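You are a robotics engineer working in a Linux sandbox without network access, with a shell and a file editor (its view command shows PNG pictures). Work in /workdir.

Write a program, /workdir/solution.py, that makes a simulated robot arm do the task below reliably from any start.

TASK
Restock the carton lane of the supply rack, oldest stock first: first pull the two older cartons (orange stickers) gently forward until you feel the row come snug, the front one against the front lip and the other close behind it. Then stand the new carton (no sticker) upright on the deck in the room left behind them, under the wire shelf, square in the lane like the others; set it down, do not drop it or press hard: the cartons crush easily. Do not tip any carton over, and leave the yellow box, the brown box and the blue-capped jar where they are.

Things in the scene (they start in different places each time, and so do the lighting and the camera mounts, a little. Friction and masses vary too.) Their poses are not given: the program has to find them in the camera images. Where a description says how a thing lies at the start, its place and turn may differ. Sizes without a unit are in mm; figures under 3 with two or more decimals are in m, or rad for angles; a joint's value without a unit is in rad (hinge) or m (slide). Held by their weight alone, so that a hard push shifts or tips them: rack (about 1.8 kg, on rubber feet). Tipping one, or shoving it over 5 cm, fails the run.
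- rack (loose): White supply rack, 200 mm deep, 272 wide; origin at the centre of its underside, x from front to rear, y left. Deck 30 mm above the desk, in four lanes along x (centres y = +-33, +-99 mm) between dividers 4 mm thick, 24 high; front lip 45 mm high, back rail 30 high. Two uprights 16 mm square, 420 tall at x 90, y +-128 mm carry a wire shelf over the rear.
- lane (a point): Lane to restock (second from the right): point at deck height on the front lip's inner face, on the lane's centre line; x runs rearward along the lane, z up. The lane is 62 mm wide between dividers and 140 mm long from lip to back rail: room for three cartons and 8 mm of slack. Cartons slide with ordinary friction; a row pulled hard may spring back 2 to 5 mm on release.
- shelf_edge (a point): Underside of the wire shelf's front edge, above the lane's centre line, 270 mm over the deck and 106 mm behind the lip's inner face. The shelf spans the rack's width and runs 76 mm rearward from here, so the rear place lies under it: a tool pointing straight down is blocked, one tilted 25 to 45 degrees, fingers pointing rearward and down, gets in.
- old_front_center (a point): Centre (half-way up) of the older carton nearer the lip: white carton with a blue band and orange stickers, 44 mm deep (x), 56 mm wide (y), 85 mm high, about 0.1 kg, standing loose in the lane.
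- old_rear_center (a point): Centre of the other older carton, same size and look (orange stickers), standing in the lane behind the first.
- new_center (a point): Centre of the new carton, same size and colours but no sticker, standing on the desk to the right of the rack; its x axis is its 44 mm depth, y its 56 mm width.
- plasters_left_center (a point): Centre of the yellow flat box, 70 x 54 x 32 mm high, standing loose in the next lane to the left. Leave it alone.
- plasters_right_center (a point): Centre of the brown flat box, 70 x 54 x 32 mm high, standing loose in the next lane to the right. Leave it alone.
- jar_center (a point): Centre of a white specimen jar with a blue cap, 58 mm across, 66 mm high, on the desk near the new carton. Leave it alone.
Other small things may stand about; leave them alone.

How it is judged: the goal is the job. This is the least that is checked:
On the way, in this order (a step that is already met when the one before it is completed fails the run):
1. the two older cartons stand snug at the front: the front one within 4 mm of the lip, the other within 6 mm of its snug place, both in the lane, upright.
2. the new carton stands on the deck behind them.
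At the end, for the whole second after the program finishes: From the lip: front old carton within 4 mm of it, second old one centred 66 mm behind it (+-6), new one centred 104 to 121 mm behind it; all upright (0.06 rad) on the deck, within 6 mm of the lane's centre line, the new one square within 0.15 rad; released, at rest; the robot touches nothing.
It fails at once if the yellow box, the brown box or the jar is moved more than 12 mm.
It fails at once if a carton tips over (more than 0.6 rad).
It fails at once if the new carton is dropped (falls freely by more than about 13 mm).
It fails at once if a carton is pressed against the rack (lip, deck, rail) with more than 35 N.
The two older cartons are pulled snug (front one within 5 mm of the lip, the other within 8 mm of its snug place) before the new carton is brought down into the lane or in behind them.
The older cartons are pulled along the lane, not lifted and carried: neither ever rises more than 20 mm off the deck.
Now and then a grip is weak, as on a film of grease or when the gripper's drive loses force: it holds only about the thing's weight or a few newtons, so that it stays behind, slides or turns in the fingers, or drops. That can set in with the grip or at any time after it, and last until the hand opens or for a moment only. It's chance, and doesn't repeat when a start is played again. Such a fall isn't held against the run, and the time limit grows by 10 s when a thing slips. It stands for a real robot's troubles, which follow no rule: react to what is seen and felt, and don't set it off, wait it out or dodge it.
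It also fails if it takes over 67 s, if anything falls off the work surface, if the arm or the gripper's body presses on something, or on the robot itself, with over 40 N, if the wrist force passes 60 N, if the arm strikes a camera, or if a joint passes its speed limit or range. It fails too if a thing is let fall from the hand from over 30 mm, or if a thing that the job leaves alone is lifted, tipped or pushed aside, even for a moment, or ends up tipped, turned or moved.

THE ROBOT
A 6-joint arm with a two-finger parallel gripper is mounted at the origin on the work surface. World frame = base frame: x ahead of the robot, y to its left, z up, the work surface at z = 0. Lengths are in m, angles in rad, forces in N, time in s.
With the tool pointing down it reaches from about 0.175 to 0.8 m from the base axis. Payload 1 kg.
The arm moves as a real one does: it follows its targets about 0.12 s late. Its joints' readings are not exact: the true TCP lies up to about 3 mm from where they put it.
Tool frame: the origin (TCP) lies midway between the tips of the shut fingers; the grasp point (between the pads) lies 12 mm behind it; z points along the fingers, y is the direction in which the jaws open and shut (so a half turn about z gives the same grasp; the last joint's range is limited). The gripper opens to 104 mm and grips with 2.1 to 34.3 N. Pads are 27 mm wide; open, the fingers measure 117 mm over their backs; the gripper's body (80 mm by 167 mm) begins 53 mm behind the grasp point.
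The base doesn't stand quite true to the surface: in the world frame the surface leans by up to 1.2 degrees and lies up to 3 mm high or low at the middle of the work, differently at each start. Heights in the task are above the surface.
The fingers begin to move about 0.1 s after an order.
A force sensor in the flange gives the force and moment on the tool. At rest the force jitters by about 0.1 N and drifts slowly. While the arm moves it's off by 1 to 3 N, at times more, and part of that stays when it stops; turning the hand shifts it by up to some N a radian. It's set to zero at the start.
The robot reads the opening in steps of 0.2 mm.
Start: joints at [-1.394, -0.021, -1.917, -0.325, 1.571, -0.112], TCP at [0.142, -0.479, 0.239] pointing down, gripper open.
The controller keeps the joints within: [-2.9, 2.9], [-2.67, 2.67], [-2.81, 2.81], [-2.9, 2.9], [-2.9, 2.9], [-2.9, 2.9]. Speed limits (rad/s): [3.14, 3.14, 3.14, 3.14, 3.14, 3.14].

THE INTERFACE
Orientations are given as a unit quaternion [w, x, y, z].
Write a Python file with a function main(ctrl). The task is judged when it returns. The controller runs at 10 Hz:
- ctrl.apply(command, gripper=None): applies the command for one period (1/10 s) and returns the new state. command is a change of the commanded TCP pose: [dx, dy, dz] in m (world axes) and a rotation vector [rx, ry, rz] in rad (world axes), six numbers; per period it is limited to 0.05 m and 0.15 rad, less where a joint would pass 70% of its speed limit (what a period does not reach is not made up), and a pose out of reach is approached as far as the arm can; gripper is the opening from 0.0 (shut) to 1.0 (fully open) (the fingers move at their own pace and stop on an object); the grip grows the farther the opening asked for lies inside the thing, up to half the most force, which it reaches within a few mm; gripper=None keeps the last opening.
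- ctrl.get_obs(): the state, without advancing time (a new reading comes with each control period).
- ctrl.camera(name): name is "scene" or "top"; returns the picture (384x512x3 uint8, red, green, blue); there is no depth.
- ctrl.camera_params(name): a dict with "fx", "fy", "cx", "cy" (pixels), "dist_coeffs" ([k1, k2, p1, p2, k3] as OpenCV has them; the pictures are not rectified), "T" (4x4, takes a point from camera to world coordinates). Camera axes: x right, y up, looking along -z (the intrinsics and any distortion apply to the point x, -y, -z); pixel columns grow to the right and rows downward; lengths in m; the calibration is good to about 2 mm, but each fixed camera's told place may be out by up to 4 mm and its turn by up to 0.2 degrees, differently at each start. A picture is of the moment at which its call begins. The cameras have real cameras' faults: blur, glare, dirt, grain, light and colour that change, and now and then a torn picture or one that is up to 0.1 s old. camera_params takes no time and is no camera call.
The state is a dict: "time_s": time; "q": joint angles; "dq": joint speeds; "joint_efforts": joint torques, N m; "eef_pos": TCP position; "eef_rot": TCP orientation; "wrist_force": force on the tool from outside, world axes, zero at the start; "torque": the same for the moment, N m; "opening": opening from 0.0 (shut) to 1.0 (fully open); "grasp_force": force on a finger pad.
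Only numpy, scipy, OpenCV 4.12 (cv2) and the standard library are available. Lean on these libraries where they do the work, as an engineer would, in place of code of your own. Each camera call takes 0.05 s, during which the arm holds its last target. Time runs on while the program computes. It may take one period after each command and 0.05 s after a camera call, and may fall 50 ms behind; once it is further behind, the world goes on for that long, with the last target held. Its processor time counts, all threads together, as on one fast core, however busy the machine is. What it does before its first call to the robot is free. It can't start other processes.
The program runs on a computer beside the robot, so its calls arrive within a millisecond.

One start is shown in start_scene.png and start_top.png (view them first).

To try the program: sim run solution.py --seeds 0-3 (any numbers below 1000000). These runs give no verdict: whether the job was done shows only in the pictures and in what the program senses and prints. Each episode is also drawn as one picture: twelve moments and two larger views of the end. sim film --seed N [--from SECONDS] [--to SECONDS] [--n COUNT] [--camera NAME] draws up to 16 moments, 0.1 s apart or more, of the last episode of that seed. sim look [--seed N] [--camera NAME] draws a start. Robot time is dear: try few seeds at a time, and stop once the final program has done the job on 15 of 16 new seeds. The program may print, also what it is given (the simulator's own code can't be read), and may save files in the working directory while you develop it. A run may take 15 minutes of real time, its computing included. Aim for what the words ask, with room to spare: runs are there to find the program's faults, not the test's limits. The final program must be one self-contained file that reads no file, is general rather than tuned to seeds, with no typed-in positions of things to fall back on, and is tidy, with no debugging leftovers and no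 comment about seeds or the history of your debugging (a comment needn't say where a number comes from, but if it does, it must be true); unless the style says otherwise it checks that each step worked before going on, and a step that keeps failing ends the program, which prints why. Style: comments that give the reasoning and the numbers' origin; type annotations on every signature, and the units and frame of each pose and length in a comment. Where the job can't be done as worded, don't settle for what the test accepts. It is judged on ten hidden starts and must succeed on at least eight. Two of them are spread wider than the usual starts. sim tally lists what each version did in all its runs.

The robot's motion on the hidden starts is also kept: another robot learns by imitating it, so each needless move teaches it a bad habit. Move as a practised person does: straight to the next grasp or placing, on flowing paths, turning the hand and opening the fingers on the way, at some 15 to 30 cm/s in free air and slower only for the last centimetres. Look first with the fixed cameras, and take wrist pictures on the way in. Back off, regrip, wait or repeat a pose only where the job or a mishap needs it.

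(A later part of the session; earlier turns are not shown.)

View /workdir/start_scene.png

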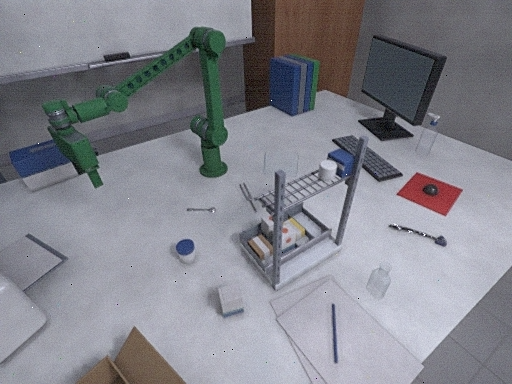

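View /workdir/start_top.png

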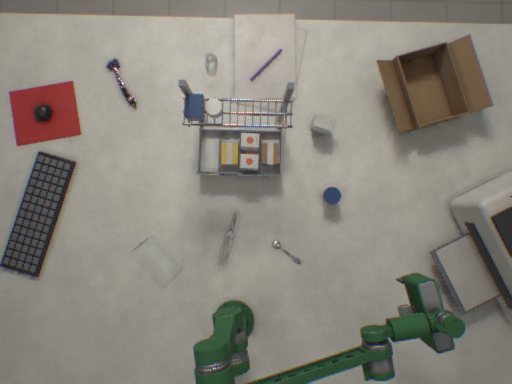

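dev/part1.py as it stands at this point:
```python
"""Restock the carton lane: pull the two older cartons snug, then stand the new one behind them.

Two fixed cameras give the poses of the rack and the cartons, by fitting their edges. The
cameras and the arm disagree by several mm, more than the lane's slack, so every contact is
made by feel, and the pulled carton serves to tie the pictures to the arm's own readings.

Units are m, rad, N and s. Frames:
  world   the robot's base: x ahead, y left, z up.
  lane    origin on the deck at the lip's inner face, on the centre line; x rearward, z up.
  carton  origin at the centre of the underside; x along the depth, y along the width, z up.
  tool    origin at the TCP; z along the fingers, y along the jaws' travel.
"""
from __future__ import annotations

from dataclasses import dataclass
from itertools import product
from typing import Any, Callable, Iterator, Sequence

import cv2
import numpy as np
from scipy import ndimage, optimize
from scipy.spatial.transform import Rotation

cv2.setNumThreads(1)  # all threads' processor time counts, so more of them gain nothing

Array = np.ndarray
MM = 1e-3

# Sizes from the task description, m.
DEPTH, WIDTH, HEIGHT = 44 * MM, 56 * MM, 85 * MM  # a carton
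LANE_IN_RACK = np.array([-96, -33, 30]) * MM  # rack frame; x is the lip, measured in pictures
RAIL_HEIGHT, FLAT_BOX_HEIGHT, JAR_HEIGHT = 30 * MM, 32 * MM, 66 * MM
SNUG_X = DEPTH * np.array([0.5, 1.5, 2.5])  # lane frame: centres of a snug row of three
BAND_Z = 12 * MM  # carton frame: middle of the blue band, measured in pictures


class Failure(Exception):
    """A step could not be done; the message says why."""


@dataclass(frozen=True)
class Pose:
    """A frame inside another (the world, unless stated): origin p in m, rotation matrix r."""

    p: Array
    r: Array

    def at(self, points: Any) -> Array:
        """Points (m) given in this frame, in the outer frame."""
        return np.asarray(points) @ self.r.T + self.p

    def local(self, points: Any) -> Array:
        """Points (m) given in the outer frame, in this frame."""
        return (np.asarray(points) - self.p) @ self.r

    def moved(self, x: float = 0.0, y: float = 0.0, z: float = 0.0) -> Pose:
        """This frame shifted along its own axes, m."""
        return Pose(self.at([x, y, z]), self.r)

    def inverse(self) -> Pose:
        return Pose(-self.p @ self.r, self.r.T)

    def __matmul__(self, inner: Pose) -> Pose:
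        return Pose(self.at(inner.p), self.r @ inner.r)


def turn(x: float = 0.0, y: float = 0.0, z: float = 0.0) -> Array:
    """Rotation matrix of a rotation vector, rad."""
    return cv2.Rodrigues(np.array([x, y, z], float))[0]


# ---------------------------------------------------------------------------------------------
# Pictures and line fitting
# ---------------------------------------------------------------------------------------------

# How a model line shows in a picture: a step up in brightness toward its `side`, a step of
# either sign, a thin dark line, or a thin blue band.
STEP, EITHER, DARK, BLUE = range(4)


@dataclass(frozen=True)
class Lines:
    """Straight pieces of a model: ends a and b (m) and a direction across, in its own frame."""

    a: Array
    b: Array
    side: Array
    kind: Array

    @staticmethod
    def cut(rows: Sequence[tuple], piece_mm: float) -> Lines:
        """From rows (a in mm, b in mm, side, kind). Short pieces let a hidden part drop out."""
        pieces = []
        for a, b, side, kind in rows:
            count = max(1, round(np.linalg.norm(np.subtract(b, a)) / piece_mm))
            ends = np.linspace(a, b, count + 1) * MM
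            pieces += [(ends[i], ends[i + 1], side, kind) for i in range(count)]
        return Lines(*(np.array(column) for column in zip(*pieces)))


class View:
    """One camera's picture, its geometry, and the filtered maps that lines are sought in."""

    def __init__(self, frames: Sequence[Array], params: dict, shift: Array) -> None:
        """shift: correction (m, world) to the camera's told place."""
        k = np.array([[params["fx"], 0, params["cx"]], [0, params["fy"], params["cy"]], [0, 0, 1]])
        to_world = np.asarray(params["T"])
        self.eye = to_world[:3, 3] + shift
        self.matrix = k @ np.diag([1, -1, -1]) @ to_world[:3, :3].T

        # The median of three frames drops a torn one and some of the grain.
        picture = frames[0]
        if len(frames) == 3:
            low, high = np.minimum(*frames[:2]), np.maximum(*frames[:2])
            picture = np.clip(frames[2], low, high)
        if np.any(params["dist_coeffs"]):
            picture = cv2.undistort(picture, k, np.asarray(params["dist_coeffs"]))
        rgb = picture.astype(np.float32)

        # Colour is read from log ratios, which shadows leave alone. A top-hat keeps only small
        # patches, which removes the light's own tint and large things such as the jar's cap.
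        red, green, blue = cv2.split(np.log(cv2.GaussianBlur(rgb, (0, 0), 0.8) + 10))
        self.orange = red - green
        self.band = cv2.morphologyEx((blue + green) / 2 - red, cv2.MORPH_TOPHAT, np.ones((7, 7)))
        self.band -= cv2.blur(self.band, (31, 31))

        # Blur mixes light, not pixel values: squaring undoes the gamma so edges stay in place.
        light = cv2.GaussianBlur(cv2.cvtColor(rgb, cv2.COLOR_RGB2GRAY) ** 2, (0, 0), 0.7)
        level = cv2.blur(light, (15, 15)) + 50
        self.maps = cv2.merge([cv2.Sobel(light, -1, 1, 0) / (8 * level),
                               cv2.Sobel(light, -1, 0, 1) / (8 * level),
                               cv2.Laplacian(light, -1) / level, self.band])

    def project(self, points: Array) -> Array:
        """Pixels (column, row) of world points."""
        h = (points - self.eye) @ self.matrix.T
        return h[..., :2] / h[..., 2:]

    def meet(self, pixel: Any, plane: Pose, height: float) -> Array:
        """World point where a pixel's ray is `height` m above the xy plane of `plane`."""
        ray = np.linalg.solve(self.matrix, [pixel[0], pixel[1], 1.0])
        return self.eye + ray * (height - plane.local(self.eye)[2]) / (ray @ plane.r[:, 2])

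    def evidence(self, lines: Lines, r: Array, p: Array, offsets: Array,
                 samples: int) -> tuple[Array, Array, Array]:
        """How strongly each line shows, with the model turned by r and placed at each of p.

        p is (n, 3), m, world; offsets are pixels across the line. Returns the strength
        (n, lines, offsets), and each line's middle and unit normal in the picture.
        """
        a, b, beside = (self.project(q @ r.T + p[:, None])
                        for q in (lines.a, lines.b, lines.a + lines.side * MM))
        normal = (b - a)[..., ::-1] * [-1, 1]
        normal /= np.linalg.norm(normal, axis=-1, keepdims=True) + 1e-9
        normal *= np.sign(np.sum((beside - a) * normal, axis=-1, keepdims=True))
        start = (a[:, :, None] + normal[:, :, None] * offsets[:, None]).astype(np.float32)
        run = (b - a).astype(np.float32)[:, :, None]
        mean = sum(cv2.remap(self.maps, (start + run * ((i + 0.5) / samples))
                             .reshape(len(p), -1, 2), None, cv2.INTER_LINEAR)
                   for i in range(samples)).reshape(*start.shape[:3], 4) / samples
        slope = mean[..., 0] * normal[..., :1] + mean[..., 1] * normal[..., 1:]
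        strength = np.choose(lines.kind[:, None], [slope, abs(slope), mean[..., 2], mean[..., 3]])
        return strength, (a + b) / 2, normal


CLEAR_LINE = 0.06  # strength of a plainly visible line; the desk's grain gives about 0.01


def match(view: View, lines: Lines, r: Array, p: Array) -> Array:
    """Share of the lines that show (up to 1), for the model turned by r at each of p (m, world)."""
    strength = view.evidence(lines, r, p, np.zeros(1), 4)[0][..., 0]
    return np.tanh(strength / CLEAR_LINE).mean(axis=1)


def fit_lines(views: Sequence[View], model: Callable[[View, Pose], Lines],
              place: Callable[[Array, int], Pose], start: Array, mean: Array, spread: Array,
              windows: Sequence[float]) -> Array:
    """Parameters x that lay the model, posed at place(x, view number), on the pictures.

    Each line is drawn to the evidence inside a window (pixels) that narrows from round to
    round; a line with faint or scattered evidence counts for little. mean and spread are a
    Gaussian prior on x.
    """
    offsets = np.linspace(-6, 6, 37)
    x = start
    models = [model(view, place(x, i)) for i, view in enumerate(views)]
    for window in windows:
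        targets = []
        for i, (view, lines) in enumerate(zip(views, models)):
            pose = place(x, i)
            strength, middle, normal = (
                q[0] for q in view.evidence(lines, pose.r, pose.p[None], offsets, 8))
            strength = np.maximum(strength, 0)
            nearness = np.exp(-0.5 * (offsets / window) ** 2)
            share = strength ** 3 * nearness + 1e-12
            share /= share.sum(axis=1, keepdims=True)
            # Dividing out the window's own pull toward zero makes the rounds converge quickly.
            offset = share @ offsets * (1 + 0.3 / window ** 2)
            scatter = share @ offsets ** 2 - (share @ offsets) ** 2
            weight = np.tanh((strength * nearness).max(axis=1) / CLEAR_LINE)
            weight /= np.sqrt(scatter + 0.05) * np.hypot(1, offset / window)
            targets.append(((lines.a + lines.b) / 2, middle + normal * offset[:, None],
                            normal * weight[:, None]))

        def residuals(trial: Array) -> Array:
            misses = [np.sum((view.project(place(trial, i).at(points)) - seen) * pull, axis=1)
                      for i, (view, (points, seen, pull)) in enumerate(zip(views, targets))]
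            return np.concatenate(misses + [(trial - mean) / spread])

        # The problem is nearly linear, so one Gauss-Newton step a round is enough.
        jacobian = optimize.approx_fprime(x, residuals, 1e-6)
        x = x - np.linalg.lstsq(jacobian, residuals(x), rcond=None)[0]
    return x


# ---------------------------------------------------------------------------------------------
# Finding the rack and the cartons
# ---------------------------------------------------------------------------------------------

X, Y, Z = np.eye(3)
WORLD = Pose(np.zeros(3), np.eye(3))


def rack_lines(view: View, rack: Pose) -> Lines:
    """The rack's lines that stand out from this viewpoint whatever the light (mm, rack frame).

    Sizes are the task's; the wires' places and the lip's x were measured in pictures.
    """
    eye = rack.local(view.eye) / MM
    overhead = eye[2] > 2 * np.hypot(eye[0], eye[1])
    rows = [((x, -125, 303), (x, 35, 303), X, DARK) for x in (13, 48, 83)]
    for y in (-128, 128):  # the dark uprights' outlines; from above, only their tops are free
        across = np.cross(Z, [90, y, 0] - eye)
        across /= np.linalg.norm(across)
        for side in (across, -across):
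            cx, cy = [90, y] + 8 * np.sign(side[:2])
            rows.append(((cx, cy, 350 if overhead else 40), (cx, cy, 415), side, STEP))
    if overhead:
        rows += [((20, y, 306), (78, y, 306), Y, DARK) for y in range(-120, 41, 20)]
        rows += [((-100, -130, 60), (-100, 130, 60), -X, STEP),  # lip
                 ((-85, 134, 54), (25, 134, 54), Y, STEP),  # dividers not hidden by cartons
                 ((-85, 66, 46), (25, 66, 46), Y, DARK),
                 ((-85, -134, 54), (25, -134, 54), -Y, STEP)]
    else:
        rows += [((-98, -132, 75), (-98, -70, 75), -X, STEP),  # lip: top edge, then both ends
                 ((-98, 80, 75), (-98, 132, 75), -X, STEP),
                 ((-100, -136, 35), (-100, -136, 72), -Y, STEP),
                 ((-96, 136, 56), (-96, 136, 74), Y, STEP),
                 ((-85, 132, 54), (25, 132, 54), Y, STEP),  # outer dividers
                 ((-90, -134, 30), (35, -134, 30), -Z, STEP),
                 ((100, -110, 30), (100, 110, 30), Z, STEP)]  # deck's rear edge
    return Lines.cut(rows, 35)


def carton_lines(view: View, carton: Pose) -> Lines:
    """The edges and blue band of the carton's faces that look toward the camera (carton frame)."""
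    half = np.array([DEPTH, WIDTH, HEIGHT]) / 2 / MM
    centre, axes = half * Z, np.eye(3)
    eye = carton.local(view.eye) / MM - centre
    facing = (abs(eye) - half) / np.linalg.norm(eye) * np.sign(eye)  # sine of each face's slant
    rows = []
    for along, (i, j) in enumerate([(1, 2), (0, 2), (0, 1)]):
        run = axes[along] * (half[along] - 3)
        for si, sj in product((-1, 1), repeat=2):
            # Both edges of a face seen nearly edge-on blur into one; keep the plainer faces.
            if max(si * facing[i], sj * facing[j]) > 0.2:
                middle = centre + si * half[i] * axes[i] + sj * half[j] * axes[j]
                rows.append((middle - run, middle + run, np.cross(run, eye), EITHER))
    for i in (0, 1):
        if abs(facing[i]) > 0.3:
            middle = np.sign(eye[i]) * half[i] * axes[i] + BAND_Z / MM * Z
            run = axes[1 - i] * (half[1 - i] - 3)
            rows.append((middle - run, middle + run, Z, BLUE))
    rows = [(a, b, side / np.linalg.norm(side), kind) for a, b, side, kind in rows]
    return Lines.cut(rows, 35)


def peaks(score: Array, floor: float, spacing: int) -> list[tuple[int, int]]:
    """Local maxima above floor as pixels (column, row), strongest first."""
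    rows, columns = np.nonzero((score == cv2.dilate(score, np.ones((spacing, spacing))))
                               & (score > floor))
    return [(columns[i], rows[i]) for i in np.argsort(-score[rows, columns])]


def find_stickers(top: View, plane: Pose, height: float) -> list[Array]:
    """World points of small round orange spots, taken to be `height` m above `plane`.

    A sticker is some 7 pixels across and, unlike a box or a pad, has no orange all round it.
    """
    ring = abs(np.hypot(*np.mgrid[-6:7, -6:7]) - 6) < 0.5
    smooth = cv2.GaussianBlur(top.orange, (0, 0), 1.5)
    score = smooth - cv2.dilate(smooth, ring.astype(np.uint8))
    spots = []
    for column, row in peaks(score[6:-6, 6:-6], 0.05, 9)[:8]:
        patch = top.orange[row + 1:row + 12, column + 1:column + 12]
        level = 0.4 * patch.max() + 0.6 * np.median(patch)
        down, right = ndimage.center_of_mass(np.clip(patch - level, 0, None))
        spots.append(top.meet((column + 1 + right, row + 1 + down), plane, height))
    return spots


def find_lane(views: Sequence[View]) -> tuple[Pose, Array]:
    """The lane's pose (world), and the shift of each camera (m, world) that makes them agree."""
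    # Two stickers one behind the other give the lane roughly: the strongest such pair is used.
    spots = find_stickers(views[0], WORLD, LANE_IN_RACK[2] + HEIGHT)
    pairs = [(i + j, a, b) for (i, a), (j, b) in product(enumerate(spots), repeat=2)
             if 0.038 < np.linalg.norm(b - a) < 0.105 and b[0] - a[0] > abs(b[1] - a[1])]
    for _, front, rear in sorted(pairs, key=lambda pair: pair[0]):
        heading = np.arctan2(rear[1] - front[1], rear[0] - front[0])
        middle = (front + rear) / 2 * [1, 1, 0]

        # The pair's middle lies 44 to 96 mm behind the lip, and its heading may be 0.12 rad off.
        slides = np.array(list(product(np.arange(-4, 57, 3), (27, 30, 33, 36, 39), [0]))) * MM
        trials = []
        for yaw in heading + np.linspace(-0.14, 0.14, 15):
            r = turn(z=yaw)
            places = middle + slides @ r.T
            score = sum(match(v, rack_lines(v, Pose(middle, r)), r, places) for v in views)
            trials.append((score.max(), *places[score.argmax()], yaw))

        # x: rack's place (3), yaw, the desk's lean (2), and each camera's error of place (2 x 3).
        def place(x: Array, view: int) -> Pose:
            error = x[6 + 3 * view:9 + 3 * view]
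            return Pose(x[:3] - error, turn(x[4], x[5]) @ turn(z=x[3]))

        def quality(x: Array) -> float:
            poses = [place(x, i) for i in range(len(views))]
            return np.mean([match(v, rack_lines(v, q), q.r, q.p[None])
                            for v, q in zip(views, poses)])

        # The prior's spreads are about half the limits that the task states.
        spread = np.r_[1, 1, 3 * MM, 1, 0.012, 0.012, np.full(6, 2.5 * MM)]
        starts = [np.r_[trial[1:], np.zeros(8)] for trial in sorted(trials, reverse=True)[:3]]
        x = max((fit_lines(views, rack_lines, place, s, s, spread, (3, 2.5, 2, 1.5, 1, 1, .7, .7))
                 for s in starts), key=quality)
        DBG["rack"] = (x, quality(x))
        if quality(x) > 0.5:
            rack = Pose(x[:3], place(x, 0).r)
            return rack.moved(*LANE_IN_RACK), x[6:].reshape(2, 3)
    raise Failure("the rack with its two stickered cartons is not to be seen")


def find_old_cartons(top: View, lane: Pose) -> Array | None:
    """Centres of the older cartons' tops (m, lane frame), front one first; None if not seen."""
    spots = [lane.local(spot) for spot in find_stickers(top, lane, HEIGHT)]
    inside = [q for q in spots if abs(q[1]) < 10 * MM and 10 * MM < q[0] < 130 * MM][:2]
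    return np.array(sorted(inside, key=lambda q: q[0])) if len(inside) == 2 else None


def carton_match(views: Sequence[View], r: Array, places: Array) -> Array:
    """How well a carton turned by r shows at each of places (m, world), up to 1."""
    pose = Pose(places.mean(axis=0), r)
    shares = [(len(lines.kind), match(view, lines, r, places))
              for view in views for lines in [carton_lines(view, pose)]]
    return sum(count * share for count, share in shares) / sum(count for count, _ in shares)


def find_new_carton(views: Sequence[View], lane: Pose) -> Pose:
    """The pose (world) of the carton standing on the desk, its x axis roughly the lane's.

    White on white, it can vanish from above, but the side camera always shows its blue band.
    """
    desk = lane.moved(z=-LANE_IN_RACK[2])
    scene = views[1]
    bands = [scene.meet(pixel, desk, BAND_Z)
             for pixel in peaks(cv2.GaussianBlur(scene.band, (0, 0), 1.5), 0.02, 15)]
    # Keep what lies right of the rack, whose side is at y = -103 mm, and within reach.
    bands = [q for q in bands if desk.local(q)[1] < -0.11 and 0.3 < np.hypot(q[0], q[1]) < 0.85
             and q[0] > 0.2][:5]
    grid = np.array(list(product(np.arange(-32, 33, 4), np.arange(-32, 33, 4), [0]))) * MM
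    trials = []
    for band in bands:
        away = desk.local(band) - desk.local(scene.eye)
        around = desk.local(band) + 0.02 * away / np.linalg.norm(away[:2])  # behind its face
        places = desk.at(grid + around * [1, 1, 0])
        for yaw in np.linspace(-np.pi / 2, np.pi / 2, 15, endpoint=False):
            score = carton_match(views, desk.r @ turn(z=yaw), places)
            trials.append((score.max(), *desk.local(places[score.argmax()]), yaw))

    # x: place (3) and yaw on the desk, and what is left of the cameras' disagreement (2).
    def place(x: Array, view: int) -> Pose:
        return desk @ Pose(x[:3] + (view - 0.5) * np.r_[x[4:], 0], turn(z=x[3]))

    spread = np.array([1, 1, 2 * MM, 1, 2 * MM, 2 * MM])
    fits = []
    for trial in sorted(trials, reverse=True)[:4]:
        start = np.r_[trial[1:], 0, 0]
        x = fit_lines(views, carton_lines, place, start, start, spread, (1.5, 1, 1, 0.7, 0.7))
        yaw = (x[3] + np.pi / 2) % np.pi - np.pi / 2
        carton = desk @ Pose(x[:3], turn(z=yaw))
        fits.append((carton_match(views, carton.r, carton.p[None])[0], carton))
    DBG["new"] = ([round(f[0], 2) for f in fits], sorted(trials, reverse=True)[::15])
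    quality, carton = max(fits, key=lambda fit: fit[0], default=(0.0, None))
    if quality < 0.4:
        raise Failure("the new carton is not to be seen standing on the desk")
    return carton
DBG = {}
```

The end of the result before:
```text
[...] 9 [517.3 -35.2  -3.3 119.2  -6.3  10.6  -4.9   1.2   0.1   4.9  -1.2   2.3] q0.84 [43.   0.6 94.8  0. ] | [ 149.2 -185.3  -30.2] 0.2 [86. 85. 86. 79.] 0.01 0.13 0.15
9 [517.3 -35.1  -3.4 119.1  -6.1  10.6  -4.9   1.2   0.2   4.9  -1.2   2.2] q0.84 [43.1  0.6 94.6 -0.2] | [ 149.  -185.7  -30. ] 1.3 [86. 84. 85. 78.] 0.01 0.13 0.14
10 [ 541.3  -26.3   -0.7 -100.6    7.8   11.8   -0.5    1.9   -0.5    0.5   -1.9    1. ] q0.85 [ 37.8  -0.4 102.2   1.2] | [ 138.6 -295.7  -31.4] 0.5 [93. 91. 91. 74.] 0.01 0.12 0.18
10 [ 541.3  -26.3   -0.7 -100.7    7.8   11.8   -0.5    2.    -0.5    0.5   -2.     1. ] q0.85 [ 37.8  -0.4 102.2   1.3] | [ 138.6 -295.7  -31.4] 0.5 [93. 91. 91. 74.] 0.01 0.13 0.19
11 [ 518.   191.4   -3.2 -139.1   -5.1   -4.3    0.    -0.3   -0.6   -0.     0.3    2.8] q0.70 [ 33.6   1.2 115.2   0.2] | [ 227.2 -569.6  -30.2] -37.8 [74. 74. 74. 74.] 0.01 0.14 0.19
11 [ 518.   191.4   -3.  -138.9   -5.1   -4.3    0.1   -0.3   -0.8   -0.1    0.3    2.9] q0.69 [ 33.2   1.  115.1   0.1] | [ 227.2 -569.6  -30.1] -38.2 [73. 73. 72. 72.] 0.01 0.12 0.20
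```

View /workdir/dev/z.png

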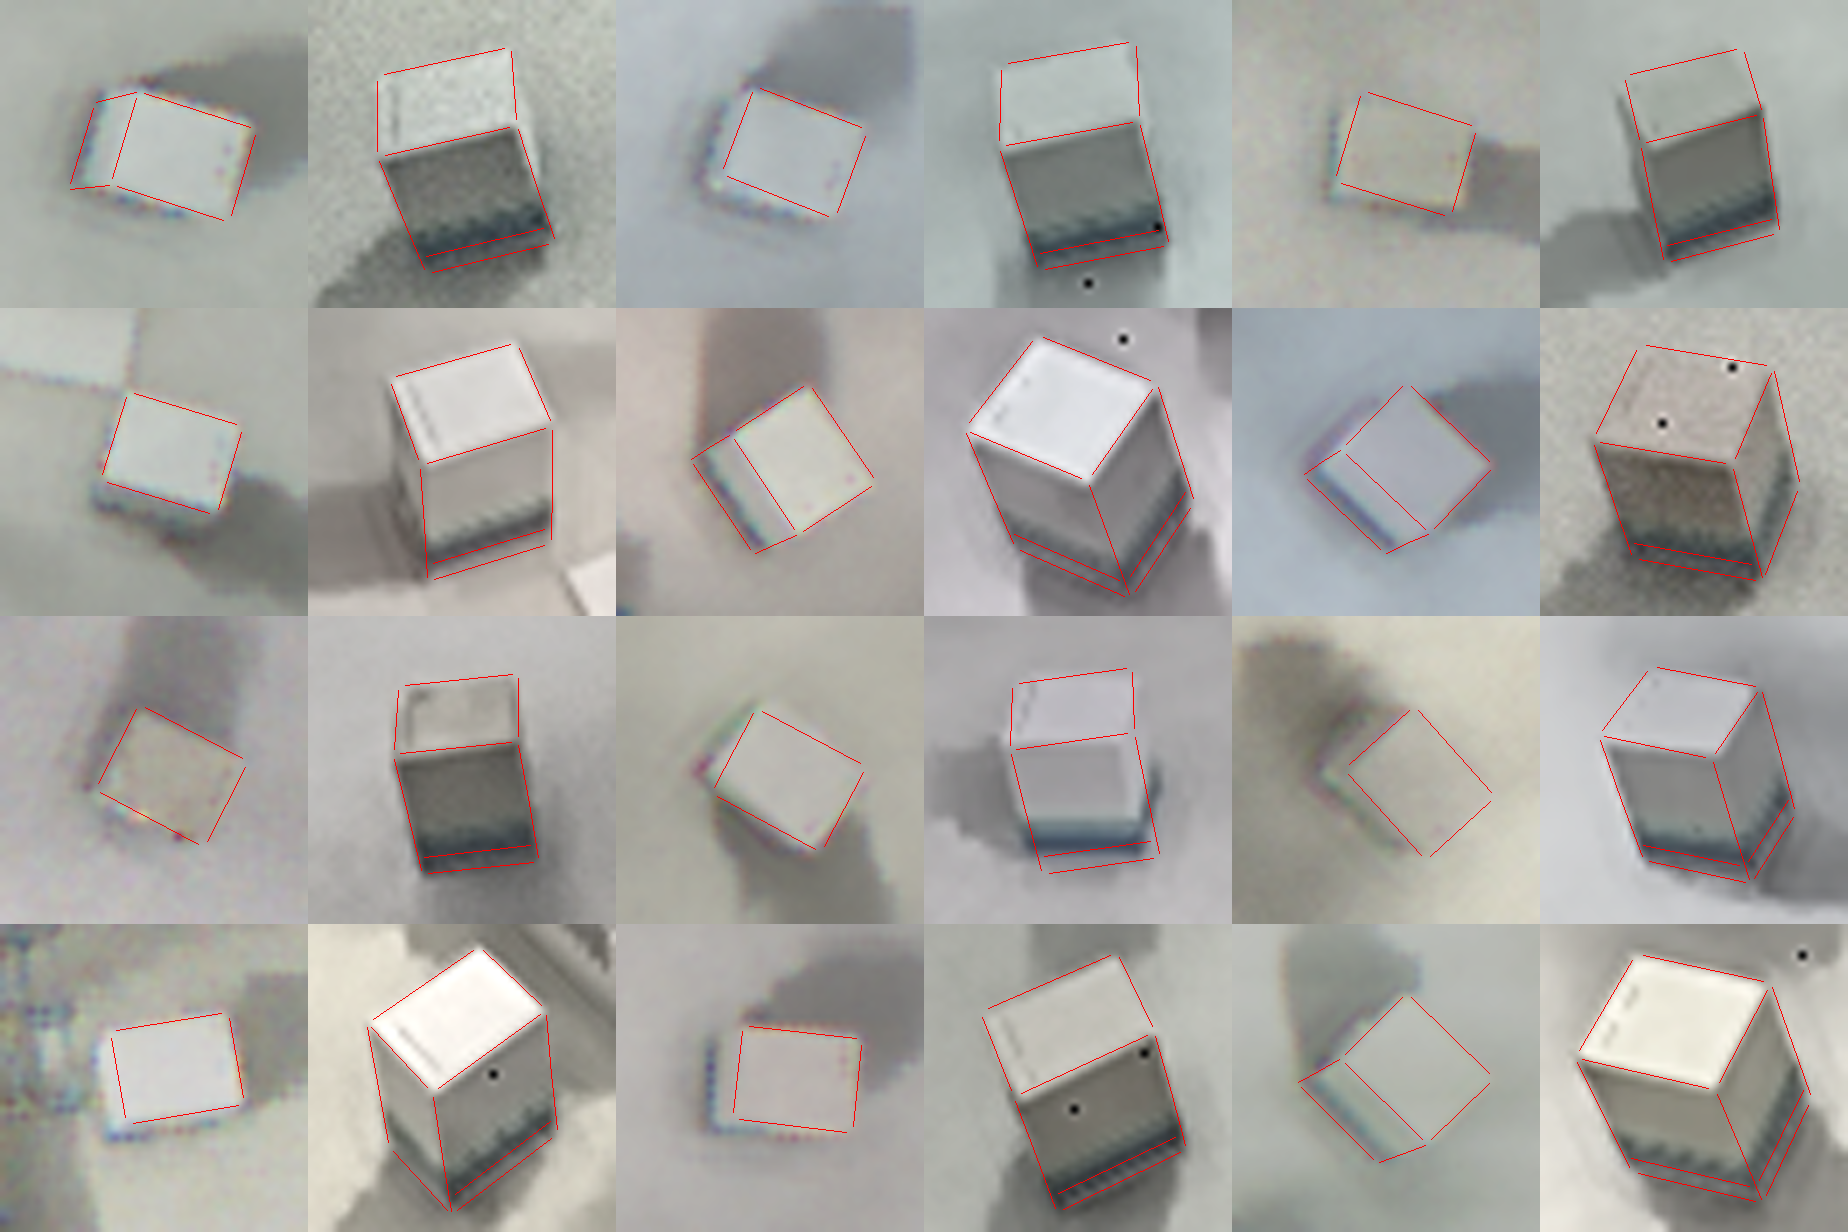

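```bash
cd /workdir; cat > dev/t2.py <<'E'
import sys,pickle; sys.path.insert(0,'dev')
from part1 import *
np.set_printoptions(precision=2,suppress=True,linewidth=220)
for i in (0,1,3,4,5,8,9,10,11):
    d=pickle.load(open(f"data/{i}.pkl","rb"))
    vs=[View(d[c][:3],d[c+"_p"],np.zeros(3)) for c in ("top","scene")]
    lane,sh=find_lane(vs)
    for v,s in zip(vs,sh): v.eye=v.eye+s
    c=find_new_carton(vs,lane); v=vs[1]
    Zs,Ys=np.meshgrid(np.arange(-10,100,1.),np.arange(-18,19,2.),indexing='ij')
    uv=v.project(c.at(np.dstack([Zs*0+22,Ys,Zs])*MM)).astype(np.float32)
    g=cv2.remap(np.median(d["scene"],0).astype(np.float32).mean(2),uv,None,1).mean(1); b=cv2.remap(v.band,uv,None,1).mean(1); dg=np.gradient(g)
    z=Zs[:,0]; print(i,"band",(z*np.clip(b-b.max()/2,0,9)).sum()/np.clip(b-b.max()/2,0,9).sum(),"dark",z[g[:50].argmin()],"down",z[dg[:30].argmin()],"up",z[15+dg[15:50].argmax()],"top",z[80+abs(dg[80:]).argmax()],g[6:46:3].round())
E
python3 dev/t2.py
```

```text
0 band 18.046847674794304 dark 16.0 down 9.0 up 31.0 top 83.0 [ 94.  91.  90.  89.  84.  76.  72.  72.  74.  80.  88.  95. 107. 115.]
1 band 15.983713742529371 dark 15.0 down 7.0 up 20.0 top 83.0 [84. 80. 79. 76. 69. 63. 61. 62. 70. 79. 84. 89. 96. 99.]
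3 band 24.793977573808405 dark 19.0 down 10.0 up 25.0 top 85.0 [150. 143. 136. 127. 115. 101.  90.  83.  83.  92. 106. 118. 130. 142.]
4 band 14.711720907828994 dark -7.0 down 9.0 up 28.0 top 83.0 [ 93.  96.  99. 100.  98.  94.  93.  93.  96. 101. 107. 114. 121. 124.]
5 band 15.267343601681812 dark 15.0 down 10.0 up 23.0 top 83.0 [77. 75. 76. 76. 73. 68. 65. 66. 69. 75. 81. 85. 90. 94.]
8 band 18.26679777081099 dark 15.0 down 0.0 up 25.0 top 84.0 [172. 156. 137. 124. 116. 106.  97.  97. 105. 119. 135. 148. 153. 158.]
9 band 19.802800691478947 dark 17.0 down 9.0 up 23.0 top 84.0 [ 96.  94.  94.  93.  85.  75.  69.  68.  71.  81.  92.  98. 105. 112.]
10 band 14.872571753508756 dark 15.0 down 5.0 up 20.0 top 81.0 [70. 74. 77. 69. 60. 57. 54. 57. 66. 75. 80. 88. 93. 94.]
11 band 16.173505772896483 dark 16.0 down 10.0 up 25.0 top 85.0 [72. 73. 75. 76. 76. 71. 68. 67. 68. 72. 78. 83. 89. 94.]
```

```bash
cd /workdir; python3 - <<'E'
s=open('dev/part1.py').read()
s=s.replace("BAND_Z = 12 * MM","BAND_Z = 16 * MM")
s=s.replace('''            # Both edges of a face seen nearly edge-on blur into one; keep the plainer faces.
            if max(si * facing[i], sj * facing[j]) > 0.2:
''','''            # The underside's edges are lost between the band and the carton's own shadow.
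            if max(si * facing[i], sj * facing[j]) > 0.05 and (j, sj) != (2, -1):
''')
s=s.replace('''        if abs(facing[i]) > 0.3:''','''        if abs(facing[i]) > 0.12:''')
s=s.replace('''            rows.append((middle - run, middle + run, Z, BLUE))
''','''            rows.append((middle - run, middle + run, Z, DARK))
            if abs(facing[i]) > 0.35:  # colour is coarser than brightness and needs a full view
                rows.append((middle - run, middle + run, Z, BLUE))
''')
s=s.replace('''    rows = []
    for along, (i, j) in enumerate([(1, 2), (0, 2), (0, 1)]):
''','''    rows = []
    for along, (i, j) in enumerate([(1, 2), (0, 2), (0, 1)]):
        if abs(eye[along]) > 0.9 * np.linalg.norm(eye):  # seen end-on: too short to be of use
            continue
''')
open('dev/part1.py','w').write(s)
E
OPENBLAS_NUM_THREADS=1 python3 dev/tp.py | sed 's/.*q0/q0/'
```

View /workdir/dev/z.png

```text
q0.89 [ 45.1   0.7 107.3   1.5] | [  27.8 -392.2  -30.3] -8.3 [94. 94. 94. 94.] 0.02 0.13 0.17
q0.90 [ 45.1   0.7 107.3   1.5] | [  27.8 -392.3  -30.2] -8.4 [93. 93. 86. 80.] 0.01 0.12 0.18
q0.90 [ 33.1  -0.6 103.8  -1.2] | [-126.9 -534.   -30.8] -28.8 [93. 88. 73. 58.] 0.01 0.11 0.14
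q0.90 [ 33.1  -0.7 103.8  -1.2] | [-127.  -534.1  -30.8] -28.7 [93. 93. 88. 88.] 0.01 0.11 0.17
q0.88 [ 41.6   1.1 101.5   0.7] | [  22.  -244.9  -29.6] 0.8 [79. 81. 79. 80.] 0.01 0.11 0.17
q0.88 [ 41.6   1.2 101.1   0.6] | [  22.  -245.   -29.6] 0.8 [78. 80. 78. 79.] 0.01 0.12 0.17
q0.79 [ 32.9  -0.5 111.7  -1.4] | [ 145.5 -279.2  -29. ] -20.4 [89. 90. 91. 72.] 0.01 0.11 0.17
q0.79 [ 32.9  -0.4 111.7  -1.4] | [ 145.6 -279.2  -29. ] -20.5 [90. 91. 91. 72.] 0.01 0.11 0.17
q0.81 [ 39.1  -0.1 111.8  -0.1] | [ 133.9 -389.5  -31.4] -46.9 [87. 86. 78. 67.] 0.01 0.11 0.14
q0.81 [ 39.2  -0.1 111.9  -0.1] | [ 133.9 -389.5  -31.4] -46.9 [87. 87. 78. 68.] 0.01 0.12 0.14
q0.91 [32.1  0.  95.3  1.2] | [ 181.1 -423.5  -29.9] -41.7 [86. 86. 86. 86.] 0.01 0.11 0.16
q0.91 [32.1  0.  95.3  1.2] | [ 181.2 -423.5  -29.9] -41.6 [86. 86. 86. 68.] 0.01 0.11 0.18
q0.84 [ 43.8   0.8 107.1  -1.2] | [ -43.5 -304.9  -31.3] -26.0 [88. 84. 87. 58.] 0.01 0.11 0.17
q0.84 [ 44.2   0.7 107.1  -1.1] | [ -43.5 -304.9  -31.3] -26.1 [89. 84. 86. 77.] 0.01 0.11 0.17
q0.89 [ 36.8   0.5 113.5   0.1] | [-111.8 -310.5  -29.4] -19.5 [82. 81. 83. 66.] 0.01 0.12 0.18
q0.89 [ 36.8   0.5 113.5   0.1] | [-111.8 -310.5  -29.4] -19.6 [82. 82. 83. 64.] 0.01 0.13 0.19
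q0.77 [42.7 -0.4 94.4 -0.8] | [-199.6 -557.4  -30.1] -51.8 [79. 75. 79. 78.] 0.01 0.12 0.18
q0.76 [42.8 -0.4 94.4 -0.8] | [-199.5 -557.4  -30.1] -51.8 [79. 76. 74. 76.] 0.01 0.12 0.18
q0.84 [43.   0.6 94.8  0. ] | [ 148.8 -184.9  -30.2] 0.9 [90. 89. 83. 74.] 0.01 0.11 0.14
q0.84 [43.1  0.6 94.6 -0.2] | [ 148.8 -184.9  -30.2] 0.9 [90. 89. 82. 80.] 0.01 0.12 0.15
q0.85 [ 37.8  -0.4 102.2   1.2] | [ 139.7 -295.7  -30.9] -1.1 [94. 94. 92. 94.] 0.01 0.12 0.20
q0.85 [ 37.8  -0.4 102.2   1.3] | [ 139.8 -295.7  -30.9] -1.0 [94. 94. 92. 94.] 0.01 0.13 0.20
q0.70 [ 33.6   1.2 115.2   0.2] | [ 227.1 -569.7  -30. ] -32.8 [85. 85. 84. 84.] 0.01 0.13 0.18
q0.69 [ 33.2   1.  115.1   0.1] | [ 227.  -569.6  -30. ] -32.4 [84. 80. 83. 83.] 0.01 0.13 0.20
```

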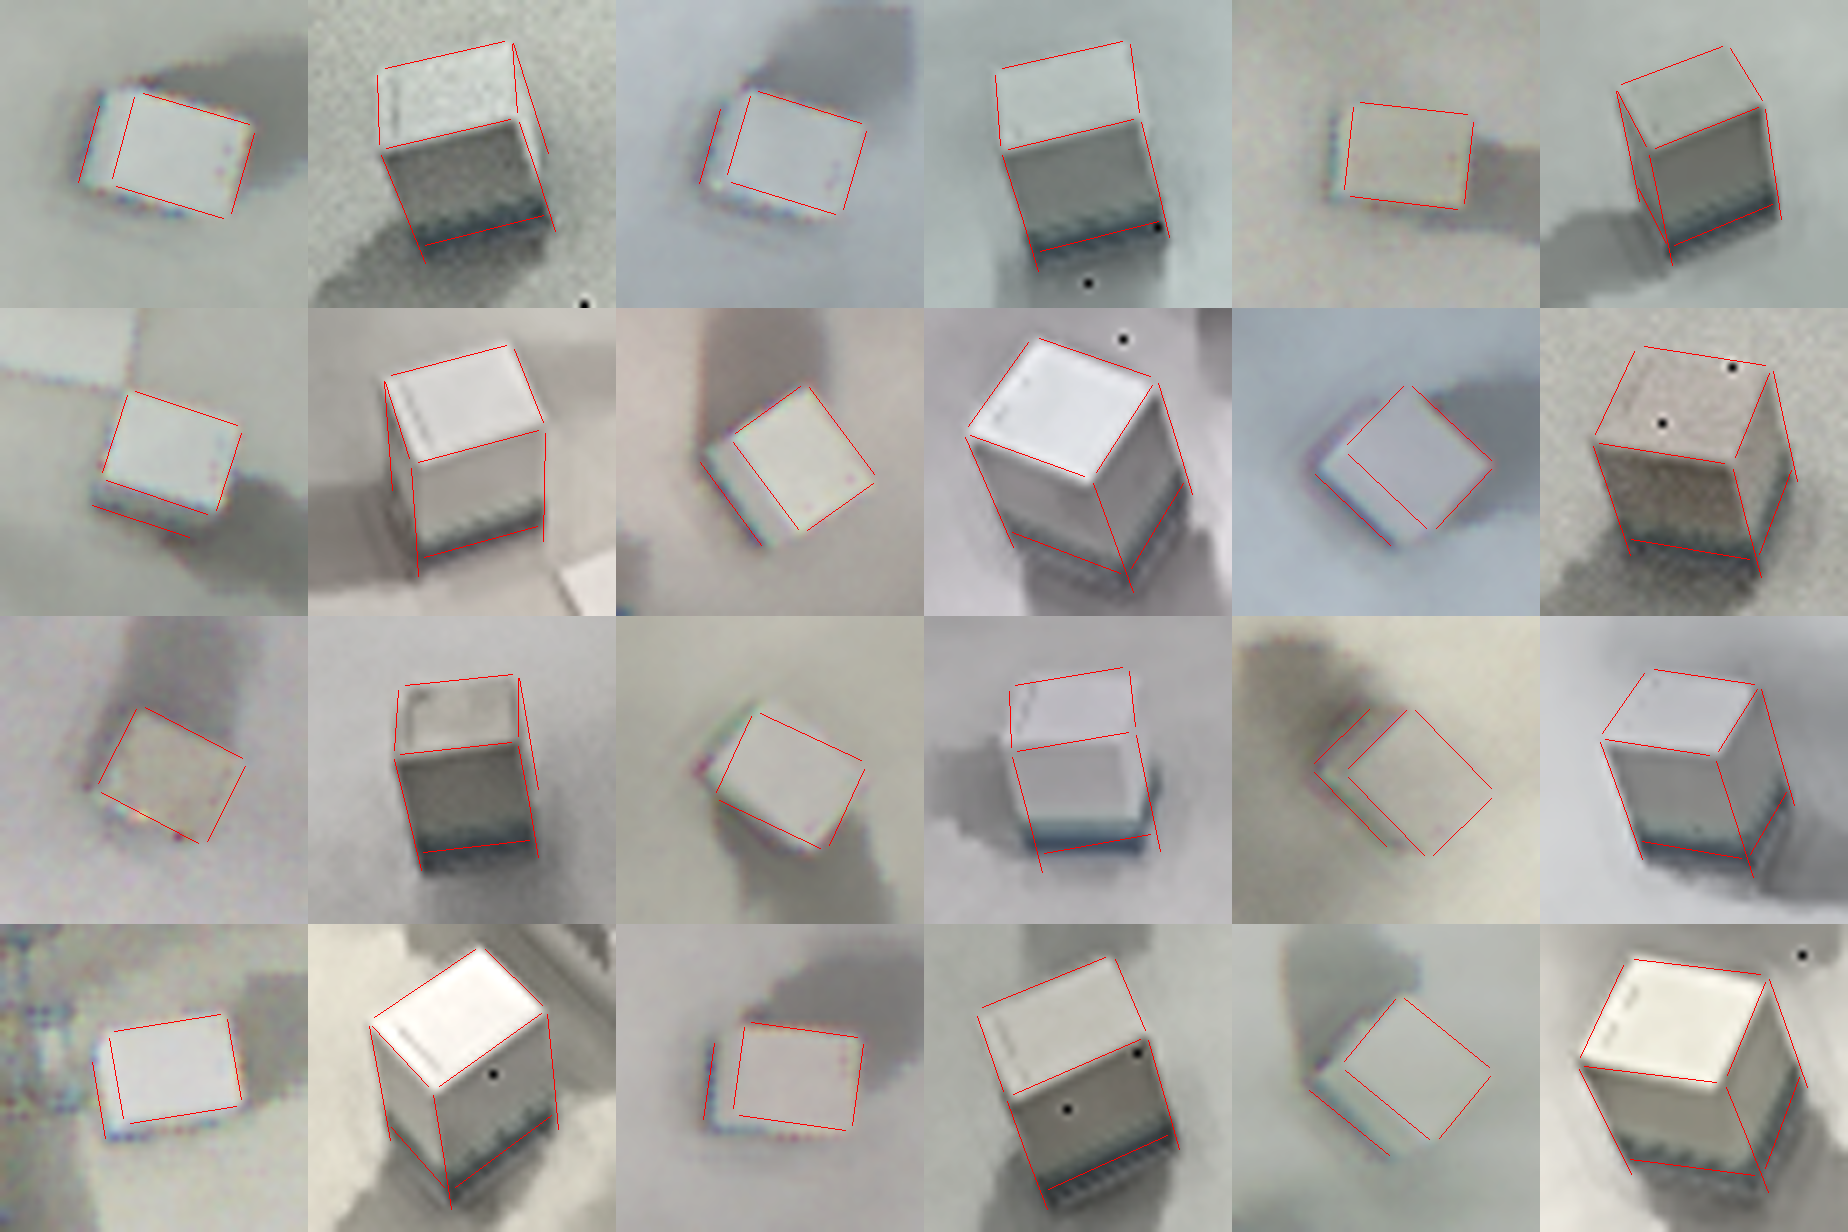

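```bash
cd /workdir; python3 - <<'E'
s=open('dev/part1.py').read()
s=s.replace('''for a, b, side, kind in rows]
    return Lines.cut(rows, 35)''','''for a, b, side, kind in rows]
    return Lines.cut(rows, 17)''')
s=s.replace("np.zeros(1), 4)[0]","np.zeros(1), 3)[0]")
s=s.replace("(1.5, 1, 1, 0.7, 0.7))","(1.5, 1.2, 1, 1, .7, .7, .7))")
s=s.replace("for trial in sorted(trials, reverse=True)[:4]:","for trial in sorted(trials, reverse=True)[:5]:")
open('dev/part1.py','w').write(s)
E
OPENBLAS_NUM_THREADS=1 python3 dev/tp.py | sed 's/.*q0/q0/'
```

View /workdir/dev/z.png

```text
q0.90 [ 45.1   0.7 107.3   1.5] | [  27.8 -392.1  -30.5] -8.3 [94. 94. 94. 94. 92.] 0.01 0.10 0.26
q0.90 [ 45.1   0.7 107.3   1.5] | [  27.8 -392.2  -30.3] -8.3 [93. 93. 91. 66. 69.] 0.01 0.10 0.27
q0.89 [ 33.1  -0.6 103.8  -1.2] | [-127.8 -533.9  -31.5] -27.9 [93. 91. 75. 72. 93.] 0.01 0.10 0.22
q0.89 [ 33.1  -0.7 103.8  -1.2] | [-127.3 -533.9  -31.2] -28.6 [93. 93. 91. 91. 74.] 0.01 0.10 0.26
q0.85 [ 41.6   1.1 101.5   0.7] | [  22.3 -244.8  -29.7] 1.4 [80. 81. 80. 81. 80.] 0.01 0.10 0.27
q0.86 [ 41.6   1.2 101.1   0.6] | [  22.2 -244.8  -29.7] 1.4 [79. 81. 79. 80. 80.] 0.01 0.10 0.28
q0.79 [ 32.9  -0.5 111.7  -1.4] | [ 145.2 -279.5  -28.7] -14.3 [89. 90. 89. 89. 90.] 0.01 0.10 0.27
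q0.79 [ 32.9  -0.4 111.7  -1.4] | [ 145.2 -279.5  -28.7] -14.5 [89. 90. 89. 89. 90.] 0.01 0.10 0.28
q0.80 [ 39.1  -0.1 111.8  -0.1] | [ 134.1 -389.6  -31.7] -51.7 [87. 87. 74. 87. 88.] 0.01 0.10 0.22
q0.80 [ 39.2  -0.1 111.9  -0.1] | [ 134.1 -389.6  -31.7] -51.6 [87. 87. 74. 87. 89.] 0.01 0.10 0.22
q0.90 [32.1  0.  95.3  1.2] | [ 181.  -423.4  -29.9] -41.5 [86. 86. 86. 86. 86.] 0.01 0.10 0.26
q0.90 [32.1  0.  95.3  1.2] | [ 181.1 -423.4  -30. ] -41.6 [86. 86. 86. 60. 61.] 0.01 0.10 0.28
q0.77 [ 43.8   0.8 107.1  -1.2] | [ -44.4 -305.3  -31.9] -24.0 [89. 88. 85. 66. 69.] 0.01 0.11 0.28
q0.77 [ 44.2   0.7 107.1  -1.1] | [ -44.6 -305.3  -32. ] -24.0 [90. 89. 85. 85. 67.] 0.01 0.11 0.24
q0.88 [ 36.8   0.5 113.5   0.1] | [-111.1 -310.5  -29. ] -31.1 [84. 84. 84. 84. 78.] 0.01 0.12 0.30
q0.88 [ 36.8   0.5 113.5   0.1] | [-111.2 -310.6  -29. ] -31.1 [84. 84. 84. 84. 79.] 0.01 0.12 0.30
q0.79 [42.7 -0.4 94.4 -0.8] | [-199.3 -557.4  -30.3] -48.5 [80. 80. 80. 69. 80.] 0.01 0.12 0.29
q0.78 [42.8 -0.4 94.4 -0.8] | [-199.2 -557.4  -30.2] -48.5 [80. 80. 80. 69. 80.] 0.01 0.13 0.33
q0.84 [43.   0.6 94.8  0. ] | [ 148.9 -185.   -30.2] 0.7 [89. 88. 89. 88. 81.] 0.01 0.14 0.27
q0.84 [43.1  0.6 94.6 -0.2] | [ 148.8 -184.9  -30.3] 0.7 [88. 87. 88. 87. 88.] 0.01 0.12 0.26
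q0.86 [ 37.8  -0.4 102.2   1.2] | [ 139.3 -295.6  -31.4] -0.5 [93. 93. 93. 93. 67.] 0.01 0.14 0.35
q0.85 [ 37.8  -0.4 102.2   1.3] | [ 139.3 -295.6  -31.4] -0.5 [93. 93. 93. 93. 66.] 0.01 0.14 0.35
q0.68 [ 33.6   1.2 115.2   0.2] | [ 227.  -569.8  -30.3] -36.8 [87. 87. 87. 87. 87.] 0.01 0.14 0.36
q0.67 [ 33.2   1.  115.1   0.1] | [ 226.9 -569.8  -30.2] -36.9 [85. 85. 85. 85. 85.] 0.01 0.14 0.34
```

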